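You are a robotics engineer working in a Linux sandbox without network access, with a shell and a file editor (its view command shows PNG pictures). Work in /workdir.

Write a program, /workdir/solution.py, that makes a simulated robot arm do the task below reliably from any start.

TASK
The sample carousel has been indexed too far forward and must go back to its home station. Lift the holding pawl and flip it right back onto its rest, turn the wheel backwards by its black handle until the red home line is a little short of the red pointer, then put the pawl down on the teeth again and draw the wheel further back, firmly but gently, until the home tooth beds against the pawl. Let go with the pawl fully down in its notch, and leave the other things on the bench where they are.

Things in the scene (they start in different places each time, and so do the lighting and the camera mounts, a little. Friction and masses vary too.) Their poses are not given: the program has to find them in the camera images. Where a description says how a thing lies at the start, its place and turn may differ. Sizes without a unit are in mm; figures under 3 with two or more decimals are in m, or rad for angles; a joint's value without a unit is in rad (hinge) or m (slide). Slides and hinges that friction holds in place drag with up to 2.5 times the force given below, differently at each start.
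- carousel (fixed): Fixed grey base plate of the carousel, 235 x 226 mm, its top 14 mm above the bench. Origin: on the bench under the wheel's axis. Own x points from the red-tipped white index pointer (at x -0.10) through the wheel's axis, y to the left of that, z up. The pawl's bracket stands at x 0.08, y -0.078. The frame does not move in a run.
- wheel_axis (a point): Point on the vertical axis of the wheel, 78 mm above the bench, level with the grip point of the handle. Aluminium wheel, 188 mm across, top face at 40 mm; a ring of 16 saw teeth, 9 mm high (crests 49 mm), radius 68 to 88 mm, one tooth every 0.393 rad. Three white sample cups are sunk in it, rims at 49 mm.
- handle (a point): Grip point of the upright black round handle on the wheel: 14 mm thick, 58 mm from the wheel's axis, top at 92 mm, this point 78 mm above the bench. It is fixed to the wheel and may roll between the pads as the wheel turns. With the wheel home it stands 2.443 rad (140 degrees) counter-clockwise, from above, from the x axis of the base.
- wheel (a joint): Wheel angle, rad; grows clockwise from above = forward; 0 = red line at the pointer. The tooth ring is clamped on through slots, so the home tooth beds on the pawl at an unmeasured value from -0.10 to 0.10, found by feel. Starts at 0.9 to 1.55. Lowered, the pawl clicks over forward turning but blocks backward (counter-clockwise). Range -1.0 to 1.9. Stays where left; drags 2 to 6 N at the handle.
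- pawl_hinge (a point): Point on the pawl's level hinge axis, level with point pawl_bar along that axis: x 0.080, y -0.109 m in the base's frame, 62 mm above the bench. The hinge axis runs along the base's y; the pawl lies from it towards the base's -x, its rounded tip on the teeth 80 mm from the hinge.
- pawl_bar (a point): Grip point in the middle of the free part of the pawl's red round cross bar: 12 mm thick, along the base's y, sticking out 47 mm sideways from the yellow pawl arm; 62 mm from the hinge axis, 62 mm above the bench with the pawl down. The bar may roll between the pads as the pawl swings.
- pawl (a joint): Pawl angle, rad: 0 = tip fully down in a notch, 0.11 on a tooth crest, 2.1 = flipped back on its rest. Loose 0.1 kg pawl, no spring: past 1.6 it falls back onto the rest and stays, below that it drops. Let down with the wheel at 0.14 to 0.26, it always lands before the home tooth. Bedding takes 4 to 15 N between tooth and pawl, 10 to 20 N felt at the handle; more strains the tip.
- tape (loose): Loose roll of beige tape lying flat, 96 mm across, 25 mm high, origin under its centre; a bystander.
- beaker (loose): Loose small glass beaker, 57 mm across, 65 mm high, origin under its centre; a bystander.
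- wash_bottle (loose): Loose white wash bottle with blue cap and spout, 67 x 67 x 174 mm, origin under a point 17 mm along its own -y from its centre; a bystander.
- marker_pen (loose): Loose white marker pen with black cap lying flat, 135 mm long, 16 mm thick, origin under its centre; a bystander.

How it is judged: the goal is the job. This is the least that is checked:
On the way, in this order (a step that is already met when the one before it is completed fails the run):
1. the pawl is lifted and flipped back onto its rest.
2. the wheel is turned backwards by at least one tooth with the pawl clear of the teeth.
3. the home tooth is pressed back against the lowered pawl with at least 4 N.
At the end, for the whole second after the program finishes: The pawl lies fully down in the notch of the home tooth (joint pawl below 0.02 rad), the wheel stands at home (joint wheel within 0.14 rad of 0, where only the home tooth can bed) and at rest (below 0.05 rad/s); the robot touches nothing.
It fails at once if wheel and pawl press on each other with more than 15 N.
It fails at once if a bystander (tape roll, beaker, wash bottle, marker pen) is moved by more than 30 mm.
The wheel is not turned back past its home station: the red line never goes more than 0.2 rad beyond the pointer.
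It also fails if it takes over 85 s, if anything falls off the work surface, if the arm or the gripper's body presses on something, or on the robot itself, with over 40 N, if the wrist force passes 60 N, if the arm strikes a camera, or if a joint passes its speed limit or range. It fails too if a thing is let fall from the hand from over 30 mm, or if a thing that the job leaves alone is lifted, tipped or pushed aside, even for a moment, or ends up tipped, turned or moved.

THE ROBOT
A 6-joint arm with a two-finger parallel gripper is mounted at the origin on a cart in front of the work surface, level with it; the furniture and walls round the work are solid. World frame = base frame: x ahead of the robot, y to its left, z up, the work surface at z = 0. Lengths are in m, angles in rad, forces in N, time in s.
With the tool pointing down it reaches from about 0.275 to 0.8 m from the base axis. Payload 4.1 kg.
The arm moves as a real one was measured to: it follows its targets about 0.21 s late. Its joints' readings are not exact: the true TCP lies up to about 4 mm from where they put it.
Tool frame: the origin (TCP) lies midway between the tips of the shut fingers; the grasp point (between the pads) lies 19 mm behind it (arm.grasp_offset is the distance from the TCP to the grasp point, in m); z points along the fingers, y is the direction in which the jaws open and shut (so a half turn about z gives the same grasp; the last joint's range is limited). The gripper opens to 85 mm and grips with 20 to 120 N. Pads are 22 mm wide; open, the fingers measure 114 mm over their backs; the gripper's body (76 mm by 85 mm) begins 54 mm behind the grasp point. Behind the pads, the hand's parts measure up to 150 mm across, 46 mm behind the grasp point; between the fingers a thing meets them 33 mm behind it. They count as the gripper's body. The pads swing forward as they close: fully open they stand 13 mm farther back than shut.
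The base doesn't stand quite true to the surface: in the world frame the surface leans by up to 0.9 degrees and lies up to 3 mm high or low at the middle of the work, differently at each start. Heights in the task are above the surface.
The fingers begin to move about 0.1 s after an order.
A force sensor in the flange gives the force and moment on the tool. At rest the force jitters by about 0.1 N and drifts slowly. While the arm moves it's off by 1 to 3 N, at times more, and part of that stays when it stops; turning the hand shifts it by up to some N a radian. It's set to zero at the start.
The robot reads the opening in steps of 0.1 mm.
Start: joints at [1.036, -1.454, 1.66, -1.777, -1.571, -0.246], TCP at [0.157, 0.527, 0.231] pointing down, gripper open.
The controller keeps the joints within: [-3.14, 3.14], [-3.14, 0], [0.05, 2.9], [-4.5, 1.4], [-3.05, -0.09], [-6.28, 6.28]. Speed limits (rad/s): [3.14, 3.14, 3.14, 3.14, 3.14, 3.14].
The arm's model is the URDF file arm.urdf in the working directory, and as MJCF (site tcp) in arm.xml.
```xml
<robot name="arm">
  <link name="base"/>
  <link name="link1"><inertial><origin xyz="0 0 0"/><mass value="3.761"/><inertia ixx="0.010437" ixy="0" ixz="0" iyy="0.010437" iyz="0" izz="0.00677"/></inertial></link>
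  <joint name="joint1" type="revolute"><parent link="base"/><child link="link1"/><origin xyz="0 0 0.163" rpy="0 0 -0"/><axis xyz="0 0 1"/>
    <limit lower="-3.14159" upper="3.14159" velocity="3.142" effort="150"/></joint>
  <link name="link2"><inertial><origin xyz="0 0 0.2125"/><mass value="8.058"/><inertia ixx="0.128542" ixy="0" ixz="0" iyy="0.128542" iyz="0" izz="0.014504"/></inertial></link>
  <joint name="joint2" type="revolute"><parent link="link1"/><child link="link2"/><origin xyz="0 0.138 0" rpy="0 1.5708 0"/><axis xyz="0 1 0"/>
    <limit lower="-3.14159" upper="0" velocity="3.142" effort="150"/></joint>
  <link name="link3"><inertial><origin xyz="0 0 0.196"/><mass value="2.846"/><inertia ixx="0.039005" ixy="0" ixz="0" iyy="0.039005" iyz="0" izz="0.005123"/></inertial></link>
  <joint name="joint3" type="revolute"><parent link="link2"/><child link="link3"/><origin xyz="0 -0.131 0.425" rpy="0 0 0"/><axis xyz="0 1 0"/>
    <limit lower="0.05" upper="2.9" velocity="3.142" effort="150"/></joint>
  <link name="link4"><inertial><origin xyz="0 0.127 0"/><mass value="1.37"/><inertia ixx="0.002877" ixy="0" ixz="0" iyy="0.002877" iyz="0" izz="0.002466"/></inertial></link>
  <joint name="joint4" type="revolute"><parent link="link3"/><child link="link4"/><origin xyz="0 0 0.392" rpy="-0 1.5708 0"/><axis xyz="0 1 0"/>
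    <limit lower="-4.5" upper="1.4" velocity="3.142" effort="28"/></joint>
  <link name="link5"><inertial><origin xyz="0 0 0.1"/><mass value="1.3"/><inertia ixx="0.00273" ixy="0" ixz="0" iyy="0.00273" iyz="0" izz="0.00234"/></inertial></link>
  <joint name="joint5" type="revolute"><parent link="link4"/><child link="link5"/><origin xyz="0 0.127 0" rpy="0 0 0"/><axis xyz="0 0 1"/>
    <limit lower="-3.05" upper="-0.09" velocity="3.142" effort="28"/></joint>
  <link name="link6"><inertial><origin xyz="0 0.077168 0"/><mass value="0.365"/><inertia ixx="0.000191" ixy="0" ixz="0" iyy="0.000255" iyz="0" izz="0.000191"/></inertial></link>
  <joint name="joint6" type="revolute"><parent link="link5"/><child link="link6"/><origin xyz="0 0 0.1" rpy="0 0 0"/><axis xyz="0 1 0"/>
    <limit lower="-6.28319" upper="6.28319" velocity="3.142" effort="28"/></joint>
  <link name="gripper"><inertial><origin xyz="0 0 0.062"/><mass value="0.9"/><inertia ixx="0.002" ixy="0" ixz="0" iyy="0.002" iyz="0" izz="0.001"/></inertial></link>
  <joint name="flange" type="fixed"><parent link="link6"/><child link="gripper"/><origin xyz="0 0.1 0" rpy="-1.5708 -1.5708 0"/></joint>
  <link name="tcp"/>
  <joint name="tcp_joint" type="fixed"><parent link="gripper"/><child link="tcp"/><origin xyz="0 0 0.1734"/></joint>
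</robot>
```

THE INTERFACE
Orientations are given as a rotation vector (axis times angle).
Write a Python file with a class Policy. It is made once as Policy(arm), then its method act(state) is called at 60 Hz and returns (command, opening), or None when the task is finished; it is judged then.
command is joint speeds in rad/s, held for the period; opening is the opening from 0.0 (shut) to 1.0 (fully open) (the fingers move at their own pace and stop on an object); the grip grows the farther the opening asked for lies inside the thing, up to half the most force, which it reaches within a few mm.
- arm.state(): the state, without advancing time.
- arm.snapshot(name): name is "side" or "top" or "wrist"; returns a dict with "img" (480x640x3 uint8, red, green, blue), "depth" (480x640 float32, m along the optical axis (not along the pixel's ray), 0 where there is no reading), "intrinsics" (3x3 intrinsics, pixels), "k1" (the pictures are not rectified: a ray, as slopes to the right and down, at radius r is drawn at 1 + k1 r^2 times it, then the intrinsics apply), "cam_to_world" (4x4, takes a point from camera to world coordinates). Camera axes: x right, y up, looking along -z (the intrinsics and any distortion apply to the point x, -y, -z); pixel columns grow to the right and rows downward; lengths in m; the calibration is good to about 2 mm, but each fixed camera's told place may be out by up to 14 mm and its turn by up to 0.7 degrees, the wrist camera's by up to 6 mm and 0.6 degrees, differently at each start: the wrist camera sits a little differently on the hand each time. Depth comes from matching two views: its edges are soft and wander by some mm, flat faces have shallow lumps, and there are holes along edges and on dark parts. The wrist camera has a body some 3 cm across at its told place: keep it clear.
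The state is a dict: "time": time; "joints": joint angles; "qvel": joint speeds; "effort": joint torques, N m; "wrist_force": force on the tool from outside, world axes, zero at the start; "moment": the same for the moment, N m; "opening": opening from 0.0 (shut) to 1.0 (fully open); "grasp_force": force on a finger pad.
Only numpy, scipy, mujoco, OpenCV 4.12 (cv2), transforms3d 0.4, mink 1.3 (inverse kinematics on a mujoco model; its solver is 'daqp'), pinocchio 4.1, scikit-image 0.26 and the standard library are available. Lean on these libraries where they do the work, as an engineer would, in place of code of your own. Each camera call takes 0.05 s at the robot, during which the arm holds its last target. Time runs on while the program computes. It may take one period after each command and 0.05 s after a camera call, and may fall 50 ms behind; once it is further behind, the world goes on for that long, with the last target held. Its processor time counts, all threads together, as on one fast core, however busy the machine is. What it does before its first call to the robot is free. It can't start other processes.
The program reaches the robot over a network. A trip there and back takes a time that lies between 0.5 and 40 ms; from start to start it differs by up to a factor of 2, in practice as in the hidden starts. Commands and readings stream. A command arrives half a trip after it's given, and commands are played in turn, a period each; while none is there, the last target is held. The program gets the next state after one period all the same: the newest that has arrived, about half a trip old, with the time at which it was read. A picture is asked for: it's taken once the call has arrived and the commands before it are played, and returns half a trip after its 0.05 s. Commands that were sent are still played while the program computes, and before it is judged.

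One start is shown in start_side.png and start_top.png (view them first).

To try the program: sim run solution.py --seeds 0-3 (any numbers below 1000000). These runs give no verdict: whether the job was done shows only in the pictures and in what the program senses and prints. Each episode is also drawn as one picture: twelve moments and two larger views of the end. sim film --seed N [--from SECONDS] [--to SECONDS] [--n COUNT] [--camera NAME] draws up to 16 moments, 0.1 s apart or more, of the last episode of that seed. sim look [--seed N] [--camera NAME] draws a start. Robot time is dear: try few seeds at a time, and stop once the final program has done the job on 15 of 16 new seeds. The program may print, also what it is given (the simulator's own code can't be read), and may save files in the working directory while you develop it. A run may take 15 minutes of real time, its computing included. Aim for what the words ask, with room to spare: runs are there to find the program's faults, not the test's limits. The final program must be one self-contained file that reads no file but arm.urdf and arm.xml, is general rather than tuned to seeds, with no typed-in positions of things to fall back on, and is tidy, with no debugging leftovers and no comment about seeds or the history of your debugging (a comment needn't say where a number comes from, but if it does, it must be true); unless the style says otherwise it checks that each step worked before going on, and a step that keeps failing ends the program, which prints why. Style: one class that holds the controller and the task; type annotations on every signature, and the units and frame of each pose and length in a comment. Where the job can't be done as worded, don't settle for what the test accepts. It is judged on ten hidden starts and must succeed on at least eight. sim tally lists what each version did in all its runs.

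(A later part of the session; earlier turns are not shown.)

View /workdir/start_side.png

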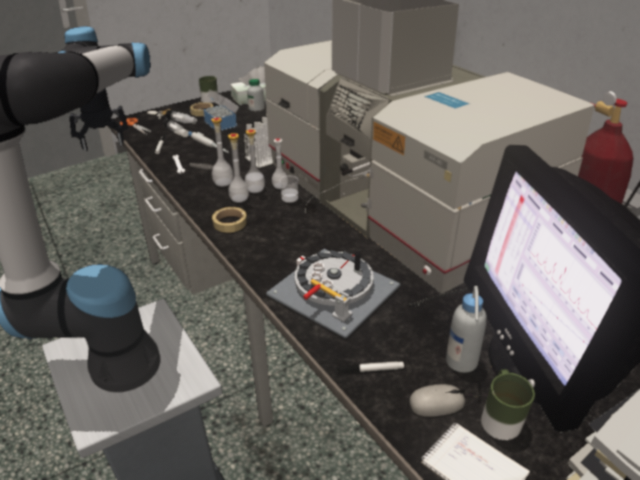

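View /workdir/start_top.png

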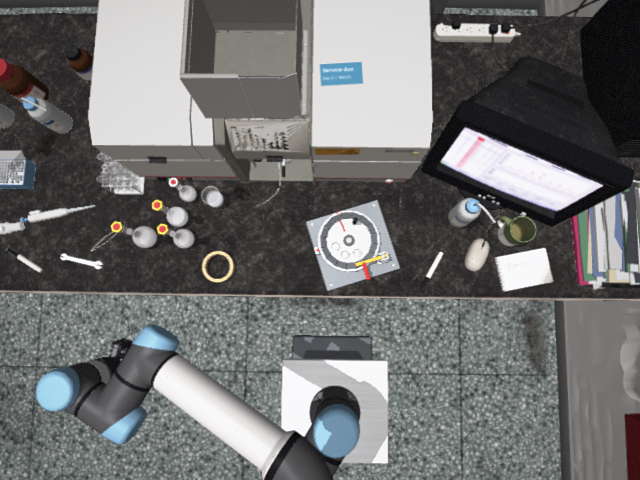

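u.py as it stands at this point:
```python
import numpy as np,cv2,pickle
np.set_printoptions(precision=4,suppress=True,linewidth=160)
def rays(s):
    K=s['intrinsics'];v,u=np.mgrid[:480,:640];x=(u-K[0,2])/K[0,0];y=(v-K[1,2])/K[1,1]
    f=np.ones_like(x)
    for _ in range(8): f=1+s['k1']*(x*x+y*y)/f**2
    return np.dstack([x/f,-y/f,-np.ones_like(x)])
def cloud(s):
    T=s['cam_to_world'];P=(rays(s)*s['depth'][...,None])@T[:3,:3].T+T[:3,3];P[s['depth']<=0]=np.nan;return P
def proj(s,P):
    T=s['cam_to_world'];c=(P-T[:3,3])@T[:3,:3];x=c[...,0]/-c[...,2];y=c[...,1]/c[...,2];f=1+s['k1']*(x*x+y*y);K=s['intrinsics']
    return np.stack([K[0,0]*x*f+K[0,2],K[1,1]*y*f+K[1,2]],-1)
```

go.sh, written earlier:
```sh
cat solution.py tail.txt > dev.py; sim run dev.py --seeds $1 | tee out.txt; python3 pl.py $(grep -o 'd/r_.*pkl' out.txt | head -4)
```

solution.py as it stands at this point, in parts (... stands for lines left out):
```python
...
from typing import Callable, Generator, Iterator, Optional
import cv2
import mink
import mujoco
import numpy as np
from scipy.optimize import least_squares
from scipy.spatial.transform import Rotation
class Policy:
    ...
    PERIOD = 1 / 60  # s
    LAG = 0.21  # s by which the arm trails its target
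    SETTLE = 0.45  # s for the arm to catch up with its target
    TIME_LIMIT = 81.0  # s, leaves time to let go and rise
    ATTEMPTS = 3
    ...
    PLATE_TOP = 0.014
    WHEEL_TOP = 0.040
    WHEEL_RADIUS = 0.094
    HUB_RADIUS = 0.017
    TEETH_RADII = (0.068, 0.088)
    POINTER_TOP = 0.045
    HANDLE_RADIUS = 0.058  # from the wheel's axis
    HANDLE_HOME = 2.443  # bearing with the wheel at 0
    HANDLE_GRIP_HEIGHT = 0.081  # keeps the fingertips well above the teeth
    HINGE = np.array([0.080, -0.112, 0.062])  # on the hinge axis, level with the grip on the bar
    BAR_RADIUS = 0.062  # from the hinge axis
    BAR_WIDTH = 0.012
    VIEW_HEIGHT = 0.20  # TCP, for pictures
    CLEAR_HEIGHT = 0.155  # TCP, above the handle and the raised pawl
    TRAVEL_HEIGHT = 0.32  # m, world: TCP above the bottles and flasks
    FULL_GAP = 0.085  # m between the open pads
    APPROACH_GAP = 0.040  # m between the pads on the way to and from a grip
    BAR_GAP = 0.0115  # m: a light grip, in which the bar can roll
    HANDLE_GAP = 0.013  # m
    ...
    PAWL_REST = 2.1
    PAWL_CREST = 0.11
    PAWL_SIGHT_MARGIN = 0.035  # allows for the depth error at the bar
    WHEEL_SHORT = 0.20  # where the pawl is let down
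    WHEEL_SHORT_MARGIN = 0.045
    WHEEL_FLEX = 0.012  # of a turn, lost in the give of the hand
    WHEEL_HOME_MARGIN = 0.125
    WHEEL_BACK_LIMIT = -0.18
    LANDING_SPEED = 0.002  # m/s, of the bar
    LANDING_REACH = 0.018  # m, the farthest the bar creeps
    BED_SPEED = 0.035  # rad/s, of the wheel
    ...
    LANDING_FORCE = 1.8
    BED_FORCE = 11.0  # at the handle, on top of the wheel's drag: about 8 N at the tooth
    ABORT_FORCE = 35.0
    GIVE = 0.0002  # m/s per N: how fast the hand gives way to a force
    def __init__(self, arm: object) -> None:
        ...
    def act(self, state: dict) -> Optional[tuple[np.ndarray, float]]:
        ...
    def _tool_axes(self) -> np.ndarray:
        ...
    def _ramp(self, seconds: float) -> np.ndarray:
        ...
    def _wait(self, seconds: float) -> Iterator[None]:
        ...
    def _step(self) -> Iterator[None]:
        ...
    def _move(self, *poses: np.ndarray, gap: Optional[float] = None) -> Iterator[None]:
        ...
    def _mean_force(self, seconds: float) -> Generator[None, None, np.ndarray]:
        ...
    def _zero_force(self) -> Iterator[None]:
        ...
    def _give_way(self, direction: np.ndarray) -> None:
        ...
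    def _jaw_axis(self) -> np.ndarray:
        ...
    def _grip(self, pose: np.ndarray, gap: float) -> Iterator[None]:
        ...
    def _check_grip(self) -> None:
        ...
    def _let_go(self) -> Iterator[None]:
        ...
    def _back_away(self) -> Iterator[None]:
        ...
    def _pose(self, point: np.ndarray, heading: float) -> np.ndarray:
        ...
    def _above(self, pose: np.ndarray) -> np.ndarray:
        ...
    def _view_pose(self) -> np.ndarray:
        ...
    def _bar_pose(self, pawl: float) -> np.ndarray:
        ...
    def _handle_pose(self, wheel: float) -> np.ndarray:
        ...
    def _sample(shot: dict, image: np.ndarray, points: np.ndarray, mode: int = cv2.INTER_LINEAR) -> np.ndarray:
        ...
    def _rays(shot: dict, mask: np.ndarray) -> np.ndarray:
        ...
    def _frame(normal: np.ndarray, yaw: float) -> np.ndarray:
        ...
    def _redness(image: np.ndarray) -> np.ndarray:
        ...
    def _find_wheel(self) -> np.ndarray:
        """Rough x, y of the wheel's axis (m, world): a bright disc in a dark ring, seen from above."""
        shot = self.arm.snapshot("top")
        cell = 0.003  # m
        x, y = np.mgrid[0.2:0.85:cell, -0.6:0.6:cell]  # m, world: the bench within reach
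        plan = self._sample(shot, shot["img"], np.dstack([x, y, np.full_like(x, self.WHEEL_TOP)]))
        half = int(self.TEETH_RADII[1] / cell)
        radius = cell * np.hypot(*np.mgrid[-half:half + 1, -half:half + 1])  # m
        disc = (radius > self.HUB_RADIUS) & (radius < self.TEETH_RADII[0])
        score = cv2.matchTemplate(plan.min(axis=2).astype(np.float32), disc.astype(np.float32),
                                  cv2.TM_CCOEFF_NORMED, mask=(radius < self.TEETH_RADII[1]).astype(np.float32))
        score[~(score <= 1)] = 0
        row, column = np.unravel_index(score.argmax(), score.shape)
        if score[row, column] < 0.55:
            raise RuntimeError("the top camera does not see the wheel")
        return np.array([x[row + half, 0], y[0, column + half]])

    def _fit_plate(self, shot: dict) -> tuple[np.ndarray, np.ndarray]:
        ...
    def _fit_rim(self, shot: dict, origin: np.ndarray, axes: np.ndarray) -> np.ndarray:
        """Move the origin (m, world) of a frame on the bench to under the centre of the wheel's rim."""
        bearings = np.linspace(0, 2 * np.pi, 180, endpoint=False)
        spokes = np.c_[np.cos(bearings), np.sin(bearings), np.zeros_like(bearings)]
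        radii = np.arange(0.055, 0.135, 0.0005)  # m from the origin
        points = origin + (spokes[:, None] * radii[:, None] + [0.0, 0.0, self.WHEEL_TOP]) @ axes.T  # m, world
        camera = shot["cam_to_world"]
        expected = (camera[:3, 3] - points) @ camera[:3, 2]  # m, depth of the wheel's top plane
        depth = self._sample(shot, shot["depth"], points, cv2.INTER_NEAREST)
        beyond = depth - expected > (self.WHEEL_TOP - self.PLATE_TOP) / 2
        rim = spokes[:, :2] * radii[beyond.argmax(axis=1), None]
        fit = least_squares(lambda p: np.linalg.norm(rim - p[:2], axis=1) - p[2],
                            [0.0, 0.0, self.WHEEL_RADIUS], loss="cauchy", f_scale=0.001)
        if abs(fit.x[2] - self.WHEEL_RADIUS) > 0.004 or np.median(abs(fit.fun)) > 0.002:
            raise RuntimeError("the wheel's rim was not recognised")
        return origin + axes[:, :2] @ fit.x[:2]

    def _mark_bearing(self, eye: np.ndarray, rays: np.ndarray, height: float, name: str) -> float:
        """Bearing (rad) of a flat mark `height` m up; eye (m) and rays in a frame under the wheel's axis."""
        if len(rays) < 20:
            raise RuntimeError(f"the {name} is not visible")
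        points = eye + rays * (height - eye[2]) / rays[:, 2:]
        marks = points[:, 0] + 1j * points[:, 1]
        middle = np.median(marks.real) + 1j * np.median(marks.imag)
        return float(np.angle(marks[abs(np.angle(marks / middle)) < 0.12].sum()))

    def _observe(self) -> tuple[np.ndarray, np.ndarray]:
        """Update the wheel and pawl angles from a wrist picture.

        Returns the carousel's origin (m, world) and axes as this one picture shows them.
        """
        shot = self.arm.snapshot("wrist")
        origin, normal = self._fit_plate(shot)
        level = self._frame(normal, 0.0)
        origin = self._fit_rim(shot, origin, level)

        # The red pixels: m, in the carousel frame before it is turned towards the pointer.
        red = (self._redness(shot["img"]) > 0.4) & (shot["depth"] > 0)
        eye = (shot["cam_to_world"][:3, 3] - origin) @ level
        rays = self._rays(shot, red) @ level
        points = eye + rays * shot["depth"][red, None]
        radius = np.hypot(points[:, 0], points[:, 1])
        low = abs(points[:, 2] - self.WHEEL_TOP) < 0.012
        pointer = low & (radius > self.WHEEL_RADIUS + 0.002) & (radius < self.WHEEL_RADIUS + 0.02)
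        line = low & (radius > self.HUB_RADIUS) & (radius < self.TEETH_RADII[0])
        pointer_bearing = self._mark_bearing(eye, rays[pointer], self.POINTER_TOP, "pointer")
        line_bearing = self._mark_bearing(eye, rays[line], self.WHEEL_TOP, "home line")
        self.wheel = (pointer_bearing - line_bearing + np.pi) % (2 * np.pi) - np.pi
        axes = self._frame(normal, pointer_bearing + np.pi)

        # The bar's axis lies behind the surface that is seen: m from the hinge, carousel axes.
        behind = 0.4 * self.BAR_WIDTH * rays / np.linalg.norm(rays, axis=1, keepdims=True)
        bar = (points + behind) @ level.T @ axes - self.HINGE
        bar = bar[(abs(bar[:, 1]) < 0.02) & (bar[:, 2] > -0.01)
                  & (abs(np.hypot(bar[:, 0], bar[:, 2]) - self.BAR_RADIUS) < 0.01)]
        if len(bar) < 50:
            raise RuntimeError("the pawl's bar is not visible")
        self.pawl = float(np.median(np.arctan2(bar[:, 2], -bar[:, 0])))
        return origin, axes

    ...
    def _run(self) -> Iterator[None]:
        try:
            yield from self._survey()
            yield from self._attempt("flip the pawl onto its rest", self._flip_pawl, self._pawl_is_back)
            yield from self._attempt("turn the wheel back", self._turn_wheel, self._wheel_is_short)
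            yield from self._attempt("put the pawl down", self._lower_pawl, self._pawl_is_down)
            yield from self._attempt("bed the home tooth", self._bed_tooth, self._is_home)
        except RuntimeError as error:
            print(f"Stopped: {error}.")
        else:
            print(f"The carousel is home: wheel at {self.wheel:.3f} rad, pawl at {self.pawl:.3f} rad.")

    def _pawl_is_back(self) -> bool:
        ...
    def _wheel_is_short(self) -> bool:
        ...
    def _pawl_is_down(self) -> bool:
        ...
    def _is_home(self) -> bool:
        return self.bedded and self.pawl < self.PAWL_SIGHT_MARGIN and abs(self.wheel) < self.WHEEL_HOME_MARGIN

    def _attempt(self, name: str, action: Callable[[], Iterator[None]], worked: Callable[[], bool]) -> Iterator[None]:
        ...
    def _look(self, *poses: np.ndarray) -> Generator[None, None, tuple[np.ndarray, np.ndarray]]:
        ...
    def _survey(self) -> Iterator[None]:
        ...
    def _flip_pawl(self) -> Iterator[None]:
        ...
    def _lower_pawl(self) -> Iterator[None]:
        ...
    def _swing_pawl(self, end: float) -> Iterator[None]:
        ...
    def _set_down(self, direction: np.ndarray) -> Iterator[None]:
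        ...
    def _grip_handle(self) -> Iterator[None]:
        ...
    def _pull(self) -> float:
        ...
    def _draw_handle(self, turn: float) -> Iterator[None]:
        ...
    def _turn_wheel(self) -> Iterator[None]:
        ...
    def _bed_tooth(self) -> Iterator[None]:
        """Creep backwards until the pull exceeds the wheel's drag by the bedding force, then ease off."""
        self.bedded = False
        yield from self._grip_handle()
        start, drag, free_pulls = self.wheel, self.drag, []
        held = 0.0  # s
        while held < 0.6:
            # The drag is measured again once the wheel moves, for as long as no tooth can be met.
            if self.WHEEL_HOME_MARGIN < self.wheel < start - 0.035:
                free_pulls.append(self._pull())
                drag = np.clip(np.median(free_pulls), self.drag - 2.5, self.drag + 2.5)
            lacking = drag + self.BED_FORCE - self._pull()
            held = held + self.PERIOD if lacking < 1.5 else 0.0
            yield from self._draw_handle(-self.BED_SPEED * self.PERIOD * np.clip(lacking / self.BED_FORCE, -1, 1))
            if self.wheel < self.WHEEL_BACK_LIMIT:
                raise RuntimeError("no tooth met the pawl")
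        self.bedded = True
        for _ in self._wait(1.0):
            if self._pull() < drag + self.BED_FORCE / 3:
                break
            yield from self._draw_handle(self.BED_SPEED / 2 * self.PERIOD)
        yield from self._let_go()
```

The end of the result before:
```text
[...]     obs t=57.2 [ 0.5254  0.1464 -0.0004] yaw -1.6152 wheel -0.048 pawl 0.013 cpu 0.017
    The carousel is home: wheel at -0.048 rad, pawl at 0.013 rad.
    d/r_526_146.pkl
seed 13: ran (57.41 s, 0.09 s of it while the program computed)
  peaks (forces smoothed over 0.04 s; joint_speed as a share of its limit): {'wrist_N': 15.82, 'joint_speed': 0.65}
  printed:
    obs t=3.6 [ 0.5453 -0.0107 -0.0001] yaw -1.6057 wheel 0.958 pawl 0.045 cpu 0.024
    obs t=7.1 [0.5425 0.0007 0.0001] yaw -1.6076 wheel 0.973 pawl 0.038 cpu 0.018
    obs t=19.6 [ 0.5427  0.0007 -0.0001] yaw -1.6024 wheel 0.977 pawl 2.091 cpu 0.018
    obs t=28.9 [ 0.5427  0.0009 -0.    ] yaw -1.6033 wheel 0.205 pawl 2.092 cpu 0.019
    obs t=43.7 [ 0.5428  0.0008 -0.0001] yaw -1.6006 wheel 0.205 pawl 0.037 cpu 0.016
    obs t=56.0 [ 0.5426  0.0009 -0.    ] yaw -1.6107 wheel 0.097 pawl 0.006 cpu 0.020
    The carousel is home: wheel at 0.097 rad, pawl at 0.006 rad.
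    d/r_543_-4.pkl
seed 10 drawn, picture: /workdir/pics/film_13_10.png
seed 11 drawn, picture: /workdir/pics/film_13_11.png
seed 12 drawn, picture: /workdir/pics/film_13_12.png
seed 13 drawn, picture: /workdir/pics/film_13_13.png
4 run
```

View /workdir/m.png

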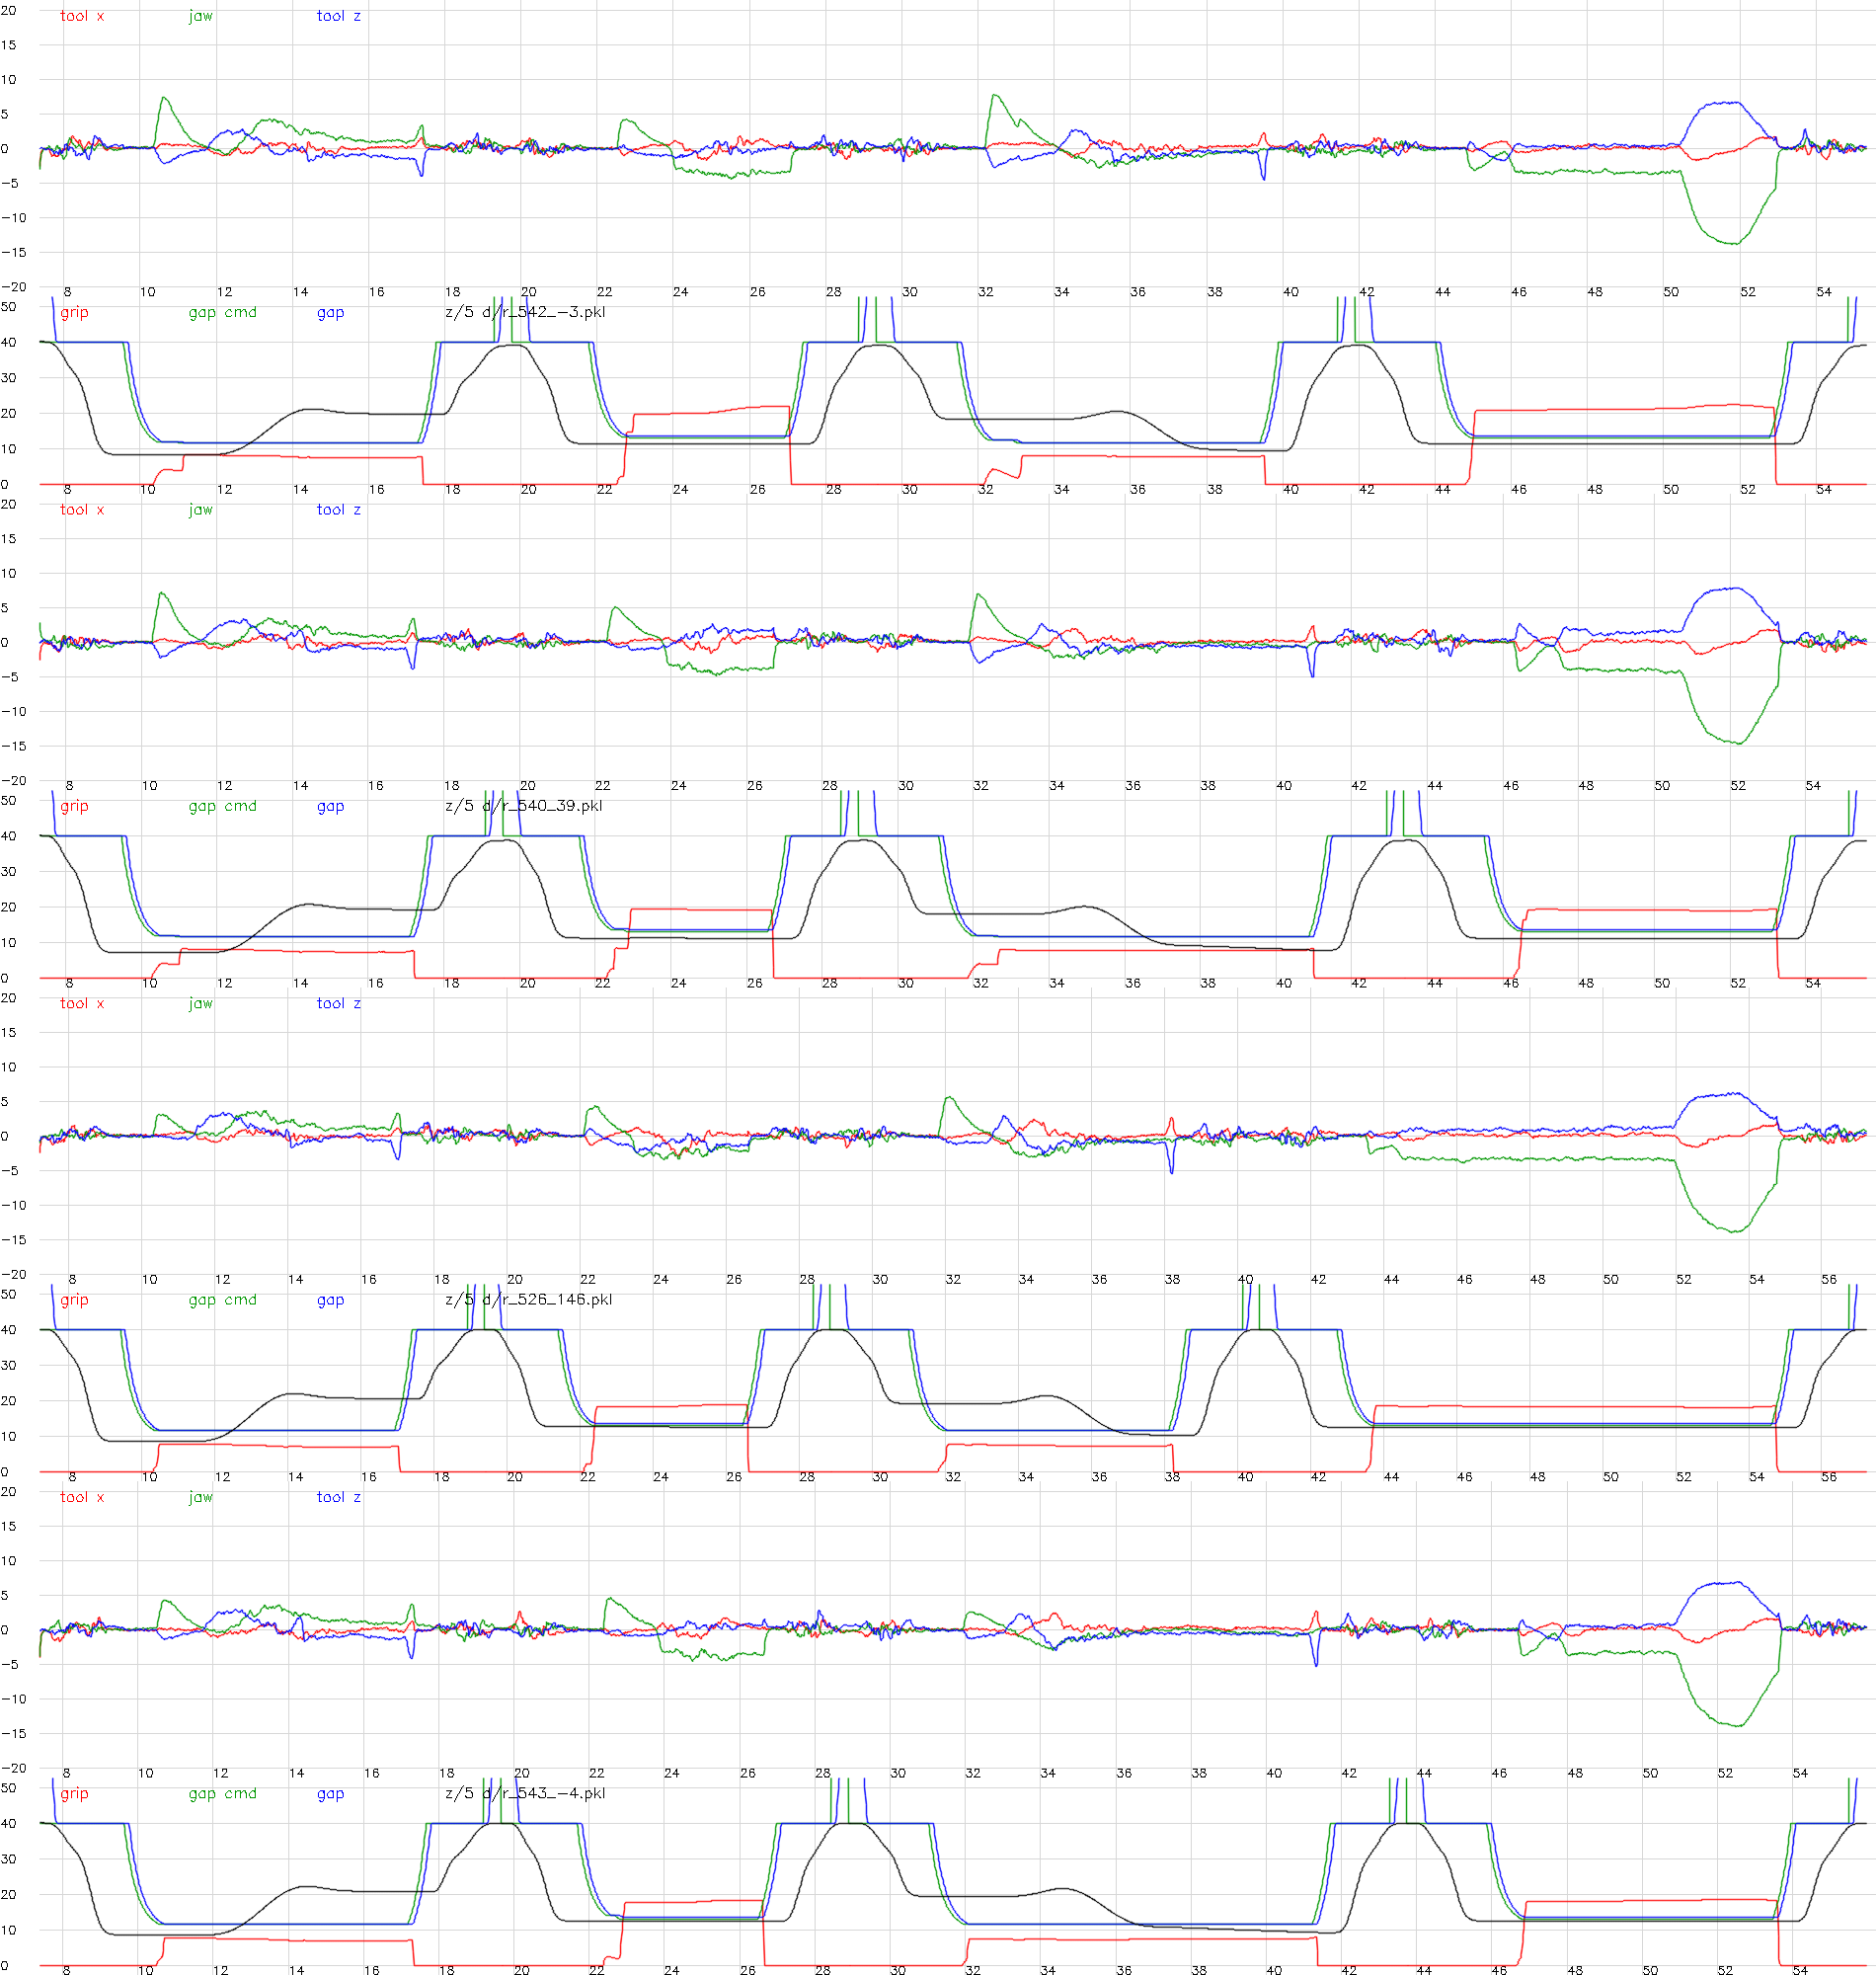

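```bash
cd /workdir; cat > t2.py <<'E'
from u import *;import glob
src=open('solution.py').read()
src=src.replace("        if score[row, column] < 0.55","        s2=score.copy();s2[max(0,row-10):row+10,max(0,column-10):column+10]=0;print('score %.2f next %.2f'%(score.max(),s2.max()),end=' ')\n        if score[row, column] < 0.55")
src=src.replace("        if abs(fit.x[2] -","        M.append([fit.x[2]*1e3,np.median(abs(fit.fun))*1e3])\n        if abs(fit.x[2] -").replace("        if len(bar) < 50","        M[-1]+=[pointer.sum(),line.sum(),len(bar)]\n        if len(bar) < 50")
exec(src)
for f in sorted(glob.glob('d/r_*')):
  D=pickle.load(open(f,'rb'));it=iter(D['shots']);M=[]
  class A:
    def state(s):return D['log'][0]
    def snapshot(s,n):return next(it)
  p=Policy(A());p.origin=np.r_[p._find_wheel(),0]
  for _ in D['shots'][1:]:p._observe()
  print(np.min(M,0).round(2),np.max(M,0).round(2)[:2])
E
python3 t2.py; sed -n 1,215p solution.py
```

View /workdir/pics/film_13_12.png

```text
score 0.87 next 0.42 [ 93.23   0.41  55.   218.   528.  ] [93.53  0.53]
score 0.87 next 0.43 [ 94.21   0.35  67.   221.   570.  ] [94.32  0.47]
score 0.89 next 0.41 [ 93.7    0.35  65.   216.   607.  ] [93.87  0.55]
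score 0.89 next 0.42 [ 93.48   0.34  47.   212.   544.  ] [93.57  0.54]
score 0.83 next 0.48 [ 93.34   0.39  62.   214.   567.  ] [93.62  0.52]
score 0.86 next 0.44 [ 93.8    0.44  74.   218.   553.  ] [93.99  0.56]
score 0.90 next 0.40 [ 93.44   0.42  53.   210.   572.  ] [93.6   0.52]
score 0.83 next 0.47 [ 93.63   0.43  63.   224.   591.  ] [93.94  0.59]
"""Return the ratchet carousel to its home station.

Units are m, rad, s and N throughout. Frames:
  world     the robot's base: x ahead, y left, z up.
  carousel  on the bench under the wheel's axis: x from the pointer through the axis, z up.
A hand pose is (x, y, z, yaw): the TCP in m and the heading of the tool's x axis (the wrist
camera's side) in rad, with the tool pointing down.
"""
from typing import Callable, Generator, Iterator, Optional

import cv2
import mink
import mujoco
import numpy as np
from scipy.optimize import least_squares
from scipy.spatial.transform import Rotation


class Policy:
    """Controller and task. The task is a generator that yields once per control period."""

    PERIOD = 1 / 60  # s
    LAG = 0.21  # s by which the arm trails its target
    SETTLE = 0.45  # s for the arm to catch up with its target
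    TIME_LIMIT = 81.0  # s, leaves time to let go and rise
    ATTEMPTS = 3

    # Carousel frame: lengths in m, angles in rad.
    PLATE_TOP = 0.014
    WHEEL_TOP = 0.040
    WHEEL_RADIUS = 0.094
    HUB_RADIUS = 0.017
    TEETH_RADII = (0.068, 0.088)
    POINTER_TOP = 0.045
    HANDLE_RADIUS = 0.058  # from the wheel's axis
    HANDLE_HOME = 2.443  # bearing with the wheel at 0
    HANDLE_GRIP_HEIGHT = 0.081  # keeps the fingertips well above the teeth
    HINGE = np.array([0.080, -0.112, 0.062])  # on the hinge axis, level with the grip on the bar
    BAR_RADIUS = 0.062  # from the hinge axis
    BAR_WIDTH = 0.012
    VIEW_HEIGHT = 0.20  # TCP, for pictures
    CLEAR_HEIGHT = 0.155  # TCP, above the handle and the raised pawl

    TRAVEL_HEIGHT = 0.32  # m, world: TCP above the bottles and flasks
    FULL_GAP = 0.085  # m between the open pads
    APPROACH_GAP = 0.040  # m between the pads on the way to and from a grip
    BAR_GAP = 0.0115  # m: a light grip, in which the bar can roll
    HANDLE_GAP = 0.013  # m

    # Joint values of the pawl and the wheel, rad.
    PAWL_REST = 2.1
    PAWL_CREST = 0.11
    PAWL_SIGHT_MARGIN = 0.035  # allows for the depth error at the bar
    WHEEL_SHORT = 0.20  # where the pawl is let down
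    WHEEL_SHORT_MARGIN = 0.045
    WHEEL_FLEX = 0.012  # of a turn, lost in the give of the hand
    WHEEL_HOME_MARGIN = 0.125
    WHEEL_BACK_LIMIT = -0.18

    LANDING_SPEED = 0.002  # m/s, of the bar
    LANDING_REACH = 0.018  # m, the farthest the bar creeps
    BED_SPEED = 0.035  # rad/s, of the wheel

    # Forces, N.
    LANDING_FORCE = 1.8
    BED_FORCE = 11.0  # at the handle, on top of the wheel's drag: about 8 N at the tooth
    ABORT_FORCE = 35.0
    GIVE = 0.0002  # m/s per N: how fast the hand gives way to a force

    def __init__(self, arm: object) -> None:
        self.arm = arm
        self.config = mink.Configuration(mujoco.MjModel.from_xml_path("arm.xml"))
        self.tcp_task = mink.FrameTask("tcp", "site", position_cost=1.0, orientation_cost=1.0)
        self.limits = [
            mink.ConfigurationLimit(self.config.model),
            mink.VelocityLimit(self.config.model, {f"joint{i}": 2.8 for i in range(1, 7)}),
        ]
        self.state = arm.state()
        self.config.update(self.state["joints"])
        tcp = self.config.get_transform_frame_to_world("tcp", "site")  # m, world
        self.hand = np.r_[tcp.translation(), tcp.rotation().compute_yaw_radians()]  # ordered hand pose, world
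        self.gap = self.FULL_GAP  # ordered gap between the pads, m
        self.trail: list[np.ndarray] = []  # hand poses (world) since the pawl was picked up
        self.measured = mink.Configuration(self.config.model)
        self.tool_bias = np.zeros(3)  # force error that turns with the hand: N, tool frame
        self.tare = np.zeros(3)  # N, world
        self.force = np.zeros(3)  # corrected and smoothed force on the hand: N, world
        self.origin = np.zeros(3)  # of the carousel frame: m, world
        self.axes = np.eye(3)  # of the carousel frame, as columns in the world
        self.wheel = 0.0  # joint value as last seen and since turned, rad
        self.pawl = 0.0  # joint value last seen, rad
        self.last_hold: Optional[np.ndarray] = None  # hand pose (world) in which the handle was last held
        self.drag = 0.0  # of the wheel at the handle, N
        self.bedded = False
        self.task = self._run()

    # ------------------------------------------------------------------ controller

    def act(self, state: dict) -> Optional[tuple[np.ndarray, float]]:
        """Advance the task by one period; return joint speeds (rad/s) and the opening (0 to 1)."""
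        self.state = state
        force = state["wrist_force"] - self._tool_axes() @ self.tool_bias - self.tare
        self.force = self.force + 0.35 * (force - self.force)
        try:
            next(self.task)
        except StopIteration:
            return None
        turn = mink.SO3.from_rpy_radians(np.pi, 0.0, self.hand[3])
        self.tcp_task.set_target(mink.SE3.from_rotation_and_translation(turn, self.hand[:3]))
        speeds = mink.solve_ik(self.config, [self.tcp_task], self.PERIOD, "daqp", damping=1e-9, limits=self.limits)
        self.config.integrate_inplace(speeds, self.PERIOD)
        return speeds, self.gap / self.FULL_GAP

    def _tool_axes(self) -> np.ndarray:
        """The tool's measured axes, as columns in the world."""
        self.measured.update(self.state["joints"])
        return self.measured.data.site("tcp").xmat.reshape(3, 3).copy()

    def _ramp(self, seconds: float) -> np.ndarray:
        """Minimum-jerk progress from 0 to 1, one value per period."""
        u = np.linspace(0.0, 1.0, int(seconds / self.PERIOD) + 2)[1:]
        return u**3 * (10 - 15 * u + 6 * u**2)

    def _wait(self, seconds: float) -> Iterator[None]:
        for _ in range(round(seconds / self.PERIOD)):
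            yield

    def _step(self) -> Iterator[None]:
        """Let one period of motion pass, watching the force and the clock."""
        yield
        if np.linalg.norm(self.force) > self.ABORT_FORCE:
            raise RuntimeError(f"unexpected force of {np.linalg.norm(self.force):.0f} N on the hand")
        if self.state["time"] > self.TIME_LIMIT:
            raise RuntimeError("out of time")

    def _move(self, *poses: np.ndarray, gap: Optional[float] = None) -> Iterator[None]:
        """Move through hand poses (m and rad, world), rounding the corners; then set the gap (m) and settle."""
        legs = np.diff([self.hand, *poses], axis=0)
        ramps = [self._ramp(max(0.3, 2.6 * np.sqrt(np.linalg.norm(leg[:3])), 0.8 * abs(leg[3]) + 0.3))
                 for leg in legs]
        starts = np.cumsum([0] + [round(0.75 * len(ramp)) for ramp in ramps[:-1]])
        path = np.tile(self.hand, (max(s + len(r) for s, r in zip(starts, ramps)), 1))
        for leg, ramp, start in zip(legs, ramps, starts):
            path += np.outer(np.pad(ramp, (start, len(path) - start - len(ramp)), constant_values=(0, 1)), leg)
        for pose in path:
            self.hand = pose
            yield from self._step()
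        if gap is not None:
            self.gap = gap
        yield from self._wait(self.SETTLE)

    def _mean_force(self, seconds: float) -> Generator[None, None, np.ndarray]:
        """Hold still and return the mean force on the hand (N, world)."""
        samples = []
        for _ in self._wait(seconds):
            yield
            samples.append(self.force)
        return np.mean(samples, axis=0)

    def _zero_force(self) -> Iterator[None]:
        self.tare = self.tare + (yield from self._mean_force(0.2))
        self.force = np.zeros(3)

    def _give_way(self, direction: np.ndarray) -> None:
        """Shift the hand for one period with the force along a unit direction (world)."""
        self.hand = self.hand + np.r_[self.GIVE * self.PERIOD * (self.force @ direction) * direction, 0.0]

    def _jaw_axis(self) -> np.ndarray:
        """Unit direction (world) in which the jaws shut; on the handle, the wheel's way back."""
        return np.array([np.sin(self.hand[3]), -np.cos(self.hand[3]), 0.0])

    def _grip(self, pose: np.ndarray, gap: float) -> Iterator[None]:
        """Come down to a hand pose (m and rad, world) and shut to a gap (m), centring on the rod."""
        self.gap = self.APPROACH_GAP
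        yield from self._move(self._above(pose), pose)
        yield from self._zero_force()
        centred = 0.0  # s
        for _ in self._wait(7.0):
            sideways = abs(self.force @ self._jaw_axis())
            if sideways < 4.0:
                speed = 0.005 + 3.0 * (self.gap - gap)  # m/s
                self.gap = max(gap, self.gap - speed * self.PERIOD)
            centred = centred + self.PERIOD if self.gap == gap and sideways < 2.0 else 0.0
            if centred > 0.3:
                self._check_grip()
                return
            self._give_way(self._jaw_axis())
            yield from self._step()
        raise RuntimeError("the hand could not centre its grip")

    def _check_grip(self) -> None:
        if self.state["grasp_force"] < 1.0:
            raise RuntimeError("nothing is held between the pads")

    def _let_go(self) -> Iterator[None]:
        """Ease the pads apart."""
        for gap in np.geomspace(self.gap, max(self.gap, self.APPROACH_GAP), round(0.5 / self.PERIOD)):
            self.gap = gap
            yield

    def _back_away(self) -> Iterator[None]:
        """After a fault, put back a pawl that is being carried, let go and rise clear."""
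        while self.trail:
            self.hand = self.trail.pop()
            yield
        yield from self._let_go()
        start, end = self.hand, self._above(self.hand)
        for u in self._ramp(1.2):
            self.hand = start + u * (end - start)
            yield
        yield from self._wait(self.SETTLE)

    # ------------------------------------------------------------------ hand poses

    def _pose(self, point: np.ndarray, heading: float) -> np.ndarray:
```

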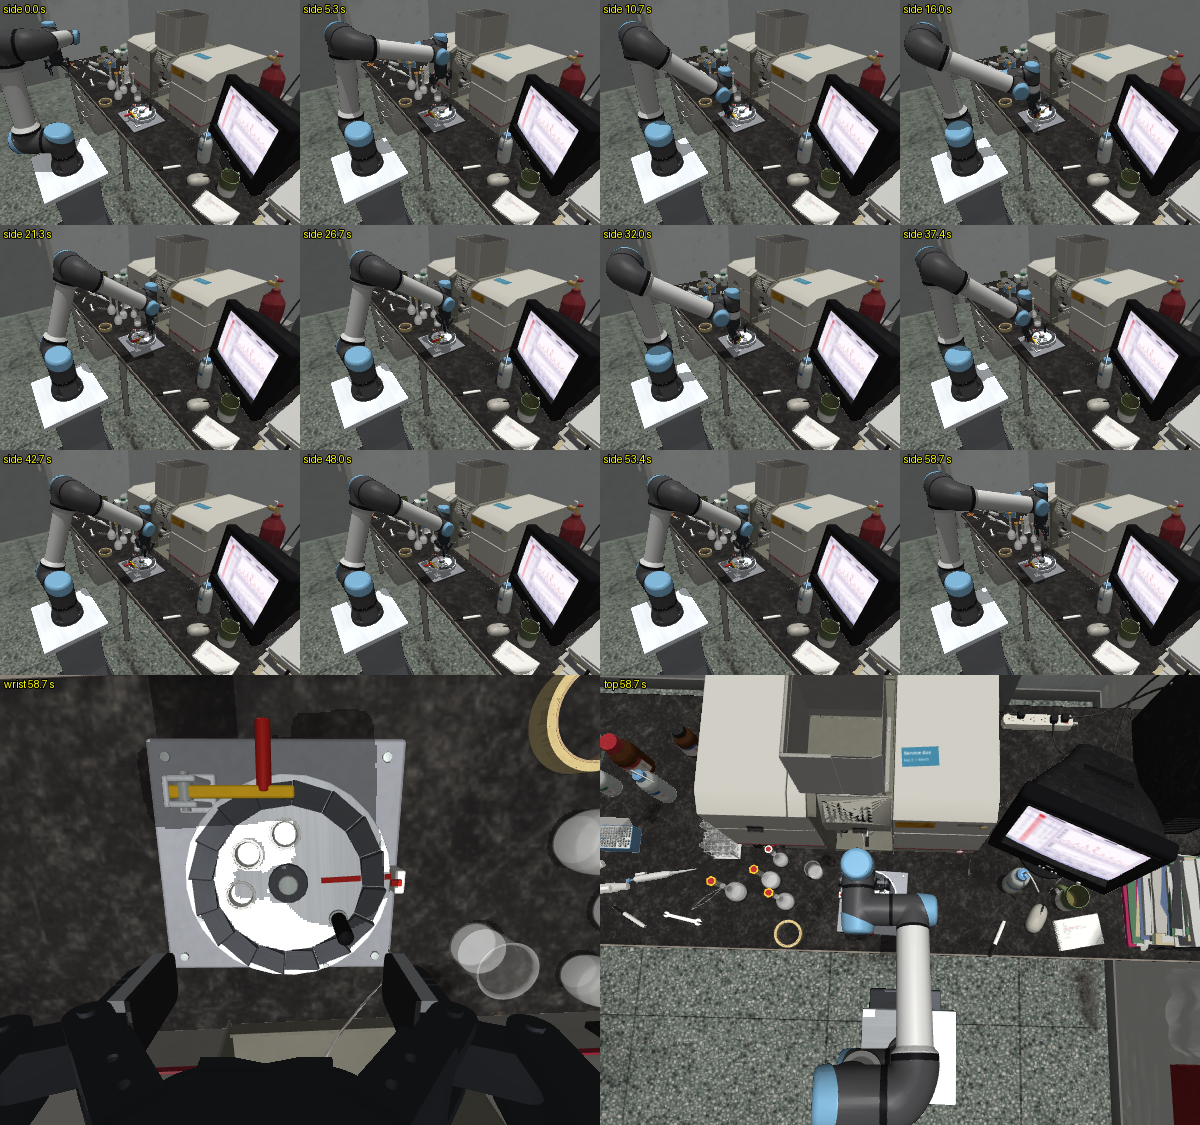

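```bash
cd /workdir; python3 - <<'E'
s=open('solution.py').read()
def rep(a,b):
    global s
    assert a in s,a
    s=s.replace(a,b)
rep("# of a turn, lost in the give of the hand","# by which the wheel trails the hand, as the fingers flex")
rep("        self.bedded = False\n        self.task","        self.bed_pull = 0.0  # with which the tooth was bedded: N at the handle, on top of the drag\n        self.task")
rep("        self.bedded = False\n","        self.bed_pull = 0.0\n")
rep("        self.bedded = True\n","        self.bed_pull = self._pull() - drag\n")
rep("        return self.bedded and self.pawl <","        bedded = self.bed_pull > 0.75 * self.BED_FORCE\n        return bedded and self.pawl <")
rep('''pawl at {self.pawl:.3f} rad.")''','''pawl at {self.pawl:.3f} rad, "
                  f"bedded with {self.bed_pull:.1f} N at the handle on top of the drag.")''')
rep("len(rays) < 20","len(rays) < 12")
rep("import Callable,","import Any, Callable,");rep("arm: object","arm: Any")
open('solution.py','w').write(s)
E
sim run solution.py --seeds 100-103 | tee o1.txt
```

```text
seed 100: ran (57.58 s)
  peaks (forces smoothed over 0.04 s; joint_speed as a share of its limit): {'wrist_N': 16.33, 'joint_speed': 0.65}
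  printed:
    The carousel is home: wheel at 0.024 rad, pawl at 0.009 rad, bedded with 10.7 N at the handle on top of the drag.
seed 101: ran (58.91 s)
  peaks (forces smoothed over 0.04 s; joint_speed as a share of its limit): {'wrist_N': 16.82, 'joint_speed': 0.65}
  printed:
    The carousel is home: wheel at 0.089 rad, pawl at 0.006 rad, bedded with 10.5 N at the handle on top of the drag.
seed 102: ran (57.98 s)
  peaks (forces smoothed over 0.04 s; joint_speed as a share of its limit): {'wrist_N': 16.54, 'joint_speed': 0.65}
  printed:
    The carousel is home: wheel at 0.003 rad, pawl at 0.011 rad, bedded with 10.7 N at the handle on top of the drag.
seed 103: ran (60.83 s)
  peaks (forces smoothed over 0.04 s; joint_speed as a share of its limit): {'wrist_N': 16.71, 'joint_speed': 0.65}
  printed:
    The carousel is home: wheel at -0.073 rad, pawl at 0.008 rad, bedded with 11.1 N at the handle on top of the drag.
seed 100 drawn, picture: /workdir/pics/film_17_100.png
seed 101 drawn, picture: /workdir/pics/film_17_101.png
seed 102 drawn, picture: /workdir/pics/film_17_102.png
seed 103 drawn, picture: /workdir/pics/film_17_103.png
4 run
```

```bash
cd /workdir; sim run solution.py --seeds 104-109 | tee o2.txt | grep -v drawn
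```

```text
seed 104: ran (56.39 s)
  peaks (forces smoothed over 0.04 s; joint_speed as a share of its limit): {'wrist_N': 16.63, 'joint_speed': 0.65}
  printed:
    The carousel is home: wheel at 0.059 rad, pawl at 0.010 rad, bedded with 10.8 N at the handle on top of the drag.
seed 105: ran (61.66 s)
  peaks (forces smoothed over 0.04 s; joint_speed as a share of its limit): {'wrist_N': 15.83, 'joint_speed': 0.65}
  printed:
    The carousel is home: wheel at -0.045 rad, pawl at 0.012 rad, bedded with 10.5 N at the handle on top of the drag.
seed 106: ran (58.22 s)
  peaks (forces smoothed over 0.04 s; joint_speed as a share of its limit): {'wrist_N': 14.36, 'joint_speed': 0.65}
  printed:
    The carousel is home: wheel at -0.067 rad, pawl at 0.007 rad, bedded with 10.9 N at the handle on top of the drag.
seed 107: ran (58.41 s)
  peaks (forces smoothed over 0.04 s; joint_speed as a share of its limit): {'wrist_N': 13.85, 'joint_speed': 0.65}
  printed:
    The carousel is home: wheel at 0.020 rad, pawl at 0.010 rad, bedded with 10.7 N at the handle on top of the drag.
seed 108: ran (58.67 s)
  peaks (forces smoothed over 0.04 s; joint_speed as a share of its limit): {'wrist_N': 17.55, 'joint_speed': 0.65}
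  printed:
    The carousel is home: wheel at -0.083 rad, pawl at 0.005 rad, bedded with 10.9 N at the handle on top of the drag.
seed 109: ran (60.33 s)
  peaks (forces smoothed over 0.04 s; joint_speed as a share of its limit): {'wrist_N': 14.93, 'joint_speed': 0.65}
  printed:
    The carousel is home: wheel at -0.055 rad, pawl at 0.003 rad, bedded with 10.5 N at the handle on top of the drag.
6 run
```

```bash
cd /workdir; sim run solution.py --seeds 110-115 | tee o3.txt | grep -v drawn; sim tally; python3 -c "
import cv2,numpy as np,glob
T=[]
for s in range(100,116):
  I=cv2.imread(glob.glob(f'pics/film_*_{s}.png')[0]);T.append(np.hstack([cv2.resize(I[675:1025,100:480],(250,230)),np.vstack([I[60:175,80:250],I[510:625,980:1150]])]))
cv2.imwrite('m.png',np.vstack([np.hstack(T[i:i+4]) for i in range(0,16,4)]))"
```

View /workdir/m.png

```text
seed 110: ran (57.43 s)
  peaks (forces smoothed over 0.04 s; joint_speed as a share of its limit): {'wrist_N': 15.31, 'joint_speed': 0.65}
  printed:
    The carousel is home: wheel at 0.080 rad, pawl at 0.003 rad, bedded with 10.6 N at the handle on top of the drag.
seed 111: ran (61.31 s)
  peaks (forces smoothed over 0.04 s; joint_speed as a share of its limit): {'wrist_N': 17.3, 'joint_speed': 0.65}
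  printed:
    The carousel is home: wheel at -0.074 rad, pawl at 0.008 rad, bedded with 11.0 N at the handle on top of the drag.
seed 112: ran (59.76 s)
  peaks (forces smoothed over 0.04 s; joint_speed as a share of its limit): {'wrist_N': 14.38, 'joint_speed': 0.65}
  printed:
    The carousel is home: wheel at 0.011 rad, pawl at 0.010 rad, bedded with 10.5 N at the handle on top of the drag.
seed 113: ran (55.78 s)
  peaks (forces smoothed over 0.04 s; joint_speed as a share of its limit): {'wrist_N': 16.29, 'joint_speed': 0.65}
  printed:
    The carousel is home: wheel at 0.107 rad, pawl at 0.006 rad, bedded with 11.0 N at the handle on top of the drag.
seed 114: ran (57.98 s)
  peaks (forces smoothed over 0.04 s; joint_speed as a share of its limit): {'wrist_N': 16.83, 'joint_speed': 0.65}
  printed:
    The carousel is home: wheel at 0.029 rad, pawl at 0.007 rad, bedded with 11.1 N at the handle on top of the drag.
seed 115: ran (60.13 s)
  peaks (forces smoothed over 0.04 s; joint_speed as a share of its limit): {'wrist_N': 16.46, 'joint_speed': 0.65}
  printed:
    The carousel is home: wheel at -0.073 rad, pawl at 0.007 rad, bedded with 10.7 N at the handle on top of the drag.
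6 run
version 1, p0.py: 1 runs, on seeds 0; peak wrist force 0 N, highest fall 0 mm, largest shift of a thing to be left alone 0 mm
version 2, p1.py: 3 runs, on seeds 0-2; peak wrist force 1 N, highest fall 0 mm, largest shift of a thing to be left alone 1 mm
version 3, dev.py: 1 runs, on seeds 0; peak wrist force 47 N, highest fall 0 mm, largest shift of a thing to be left alone 0 mm
version 4, dev.py: 1 runs, on seeds 0; peak wrist force 15 N, highest fall 0 mm, largest shift of a thing to be left alone 0 mm
version 5, dev.py: 3 runs, on seeds 1-3; peak wrist force 15 N, highest fall 0 mm, largest shift of a thing to be left alone 1 mm
version 6, dev.py: 4 runs, on seeds 10-13; peak wrist force 16 N, highest fall 0 mm, largest shift of a thing to be left alone 1 mm
version 7, solution.py as it stands: 16 runs, on seeds 100-115; peak wrist force 18 N, highest fall 0 mm, largest shift of a thing to be left alone 2 mm
```

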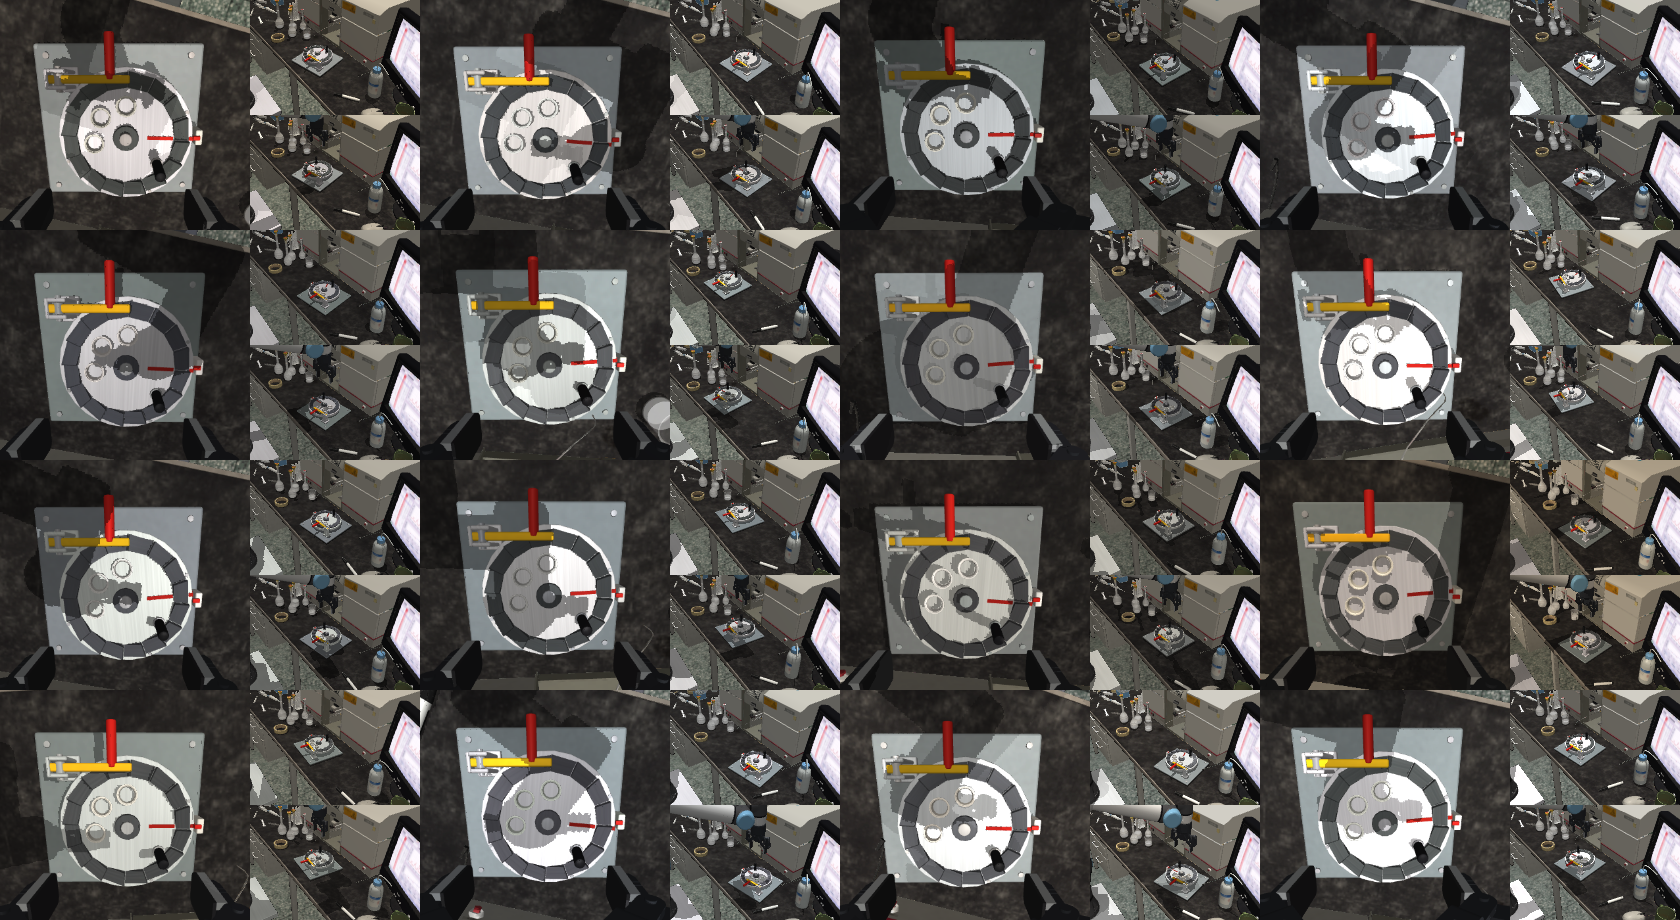

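```bash
cd /workdir; rm -rf d __pycache__ p0.py p1.py a1.py t1.py t2.py u.py pl.py dev.py go.sh tail.txt out.txt o1.txt o2.txt o3.txt m.png f.png; ls; sim tally solution.py | tail -1
```

```text
arm.urdf
arm.xml
pics
solution.py
start_side.png
start_top.png
version 7, solution.py as it stands: 16 runs, on seeds 100-115; peak wrist force 18 N, highest fall 0 mm, largest shift of a thing to be left alone 2 mm
```

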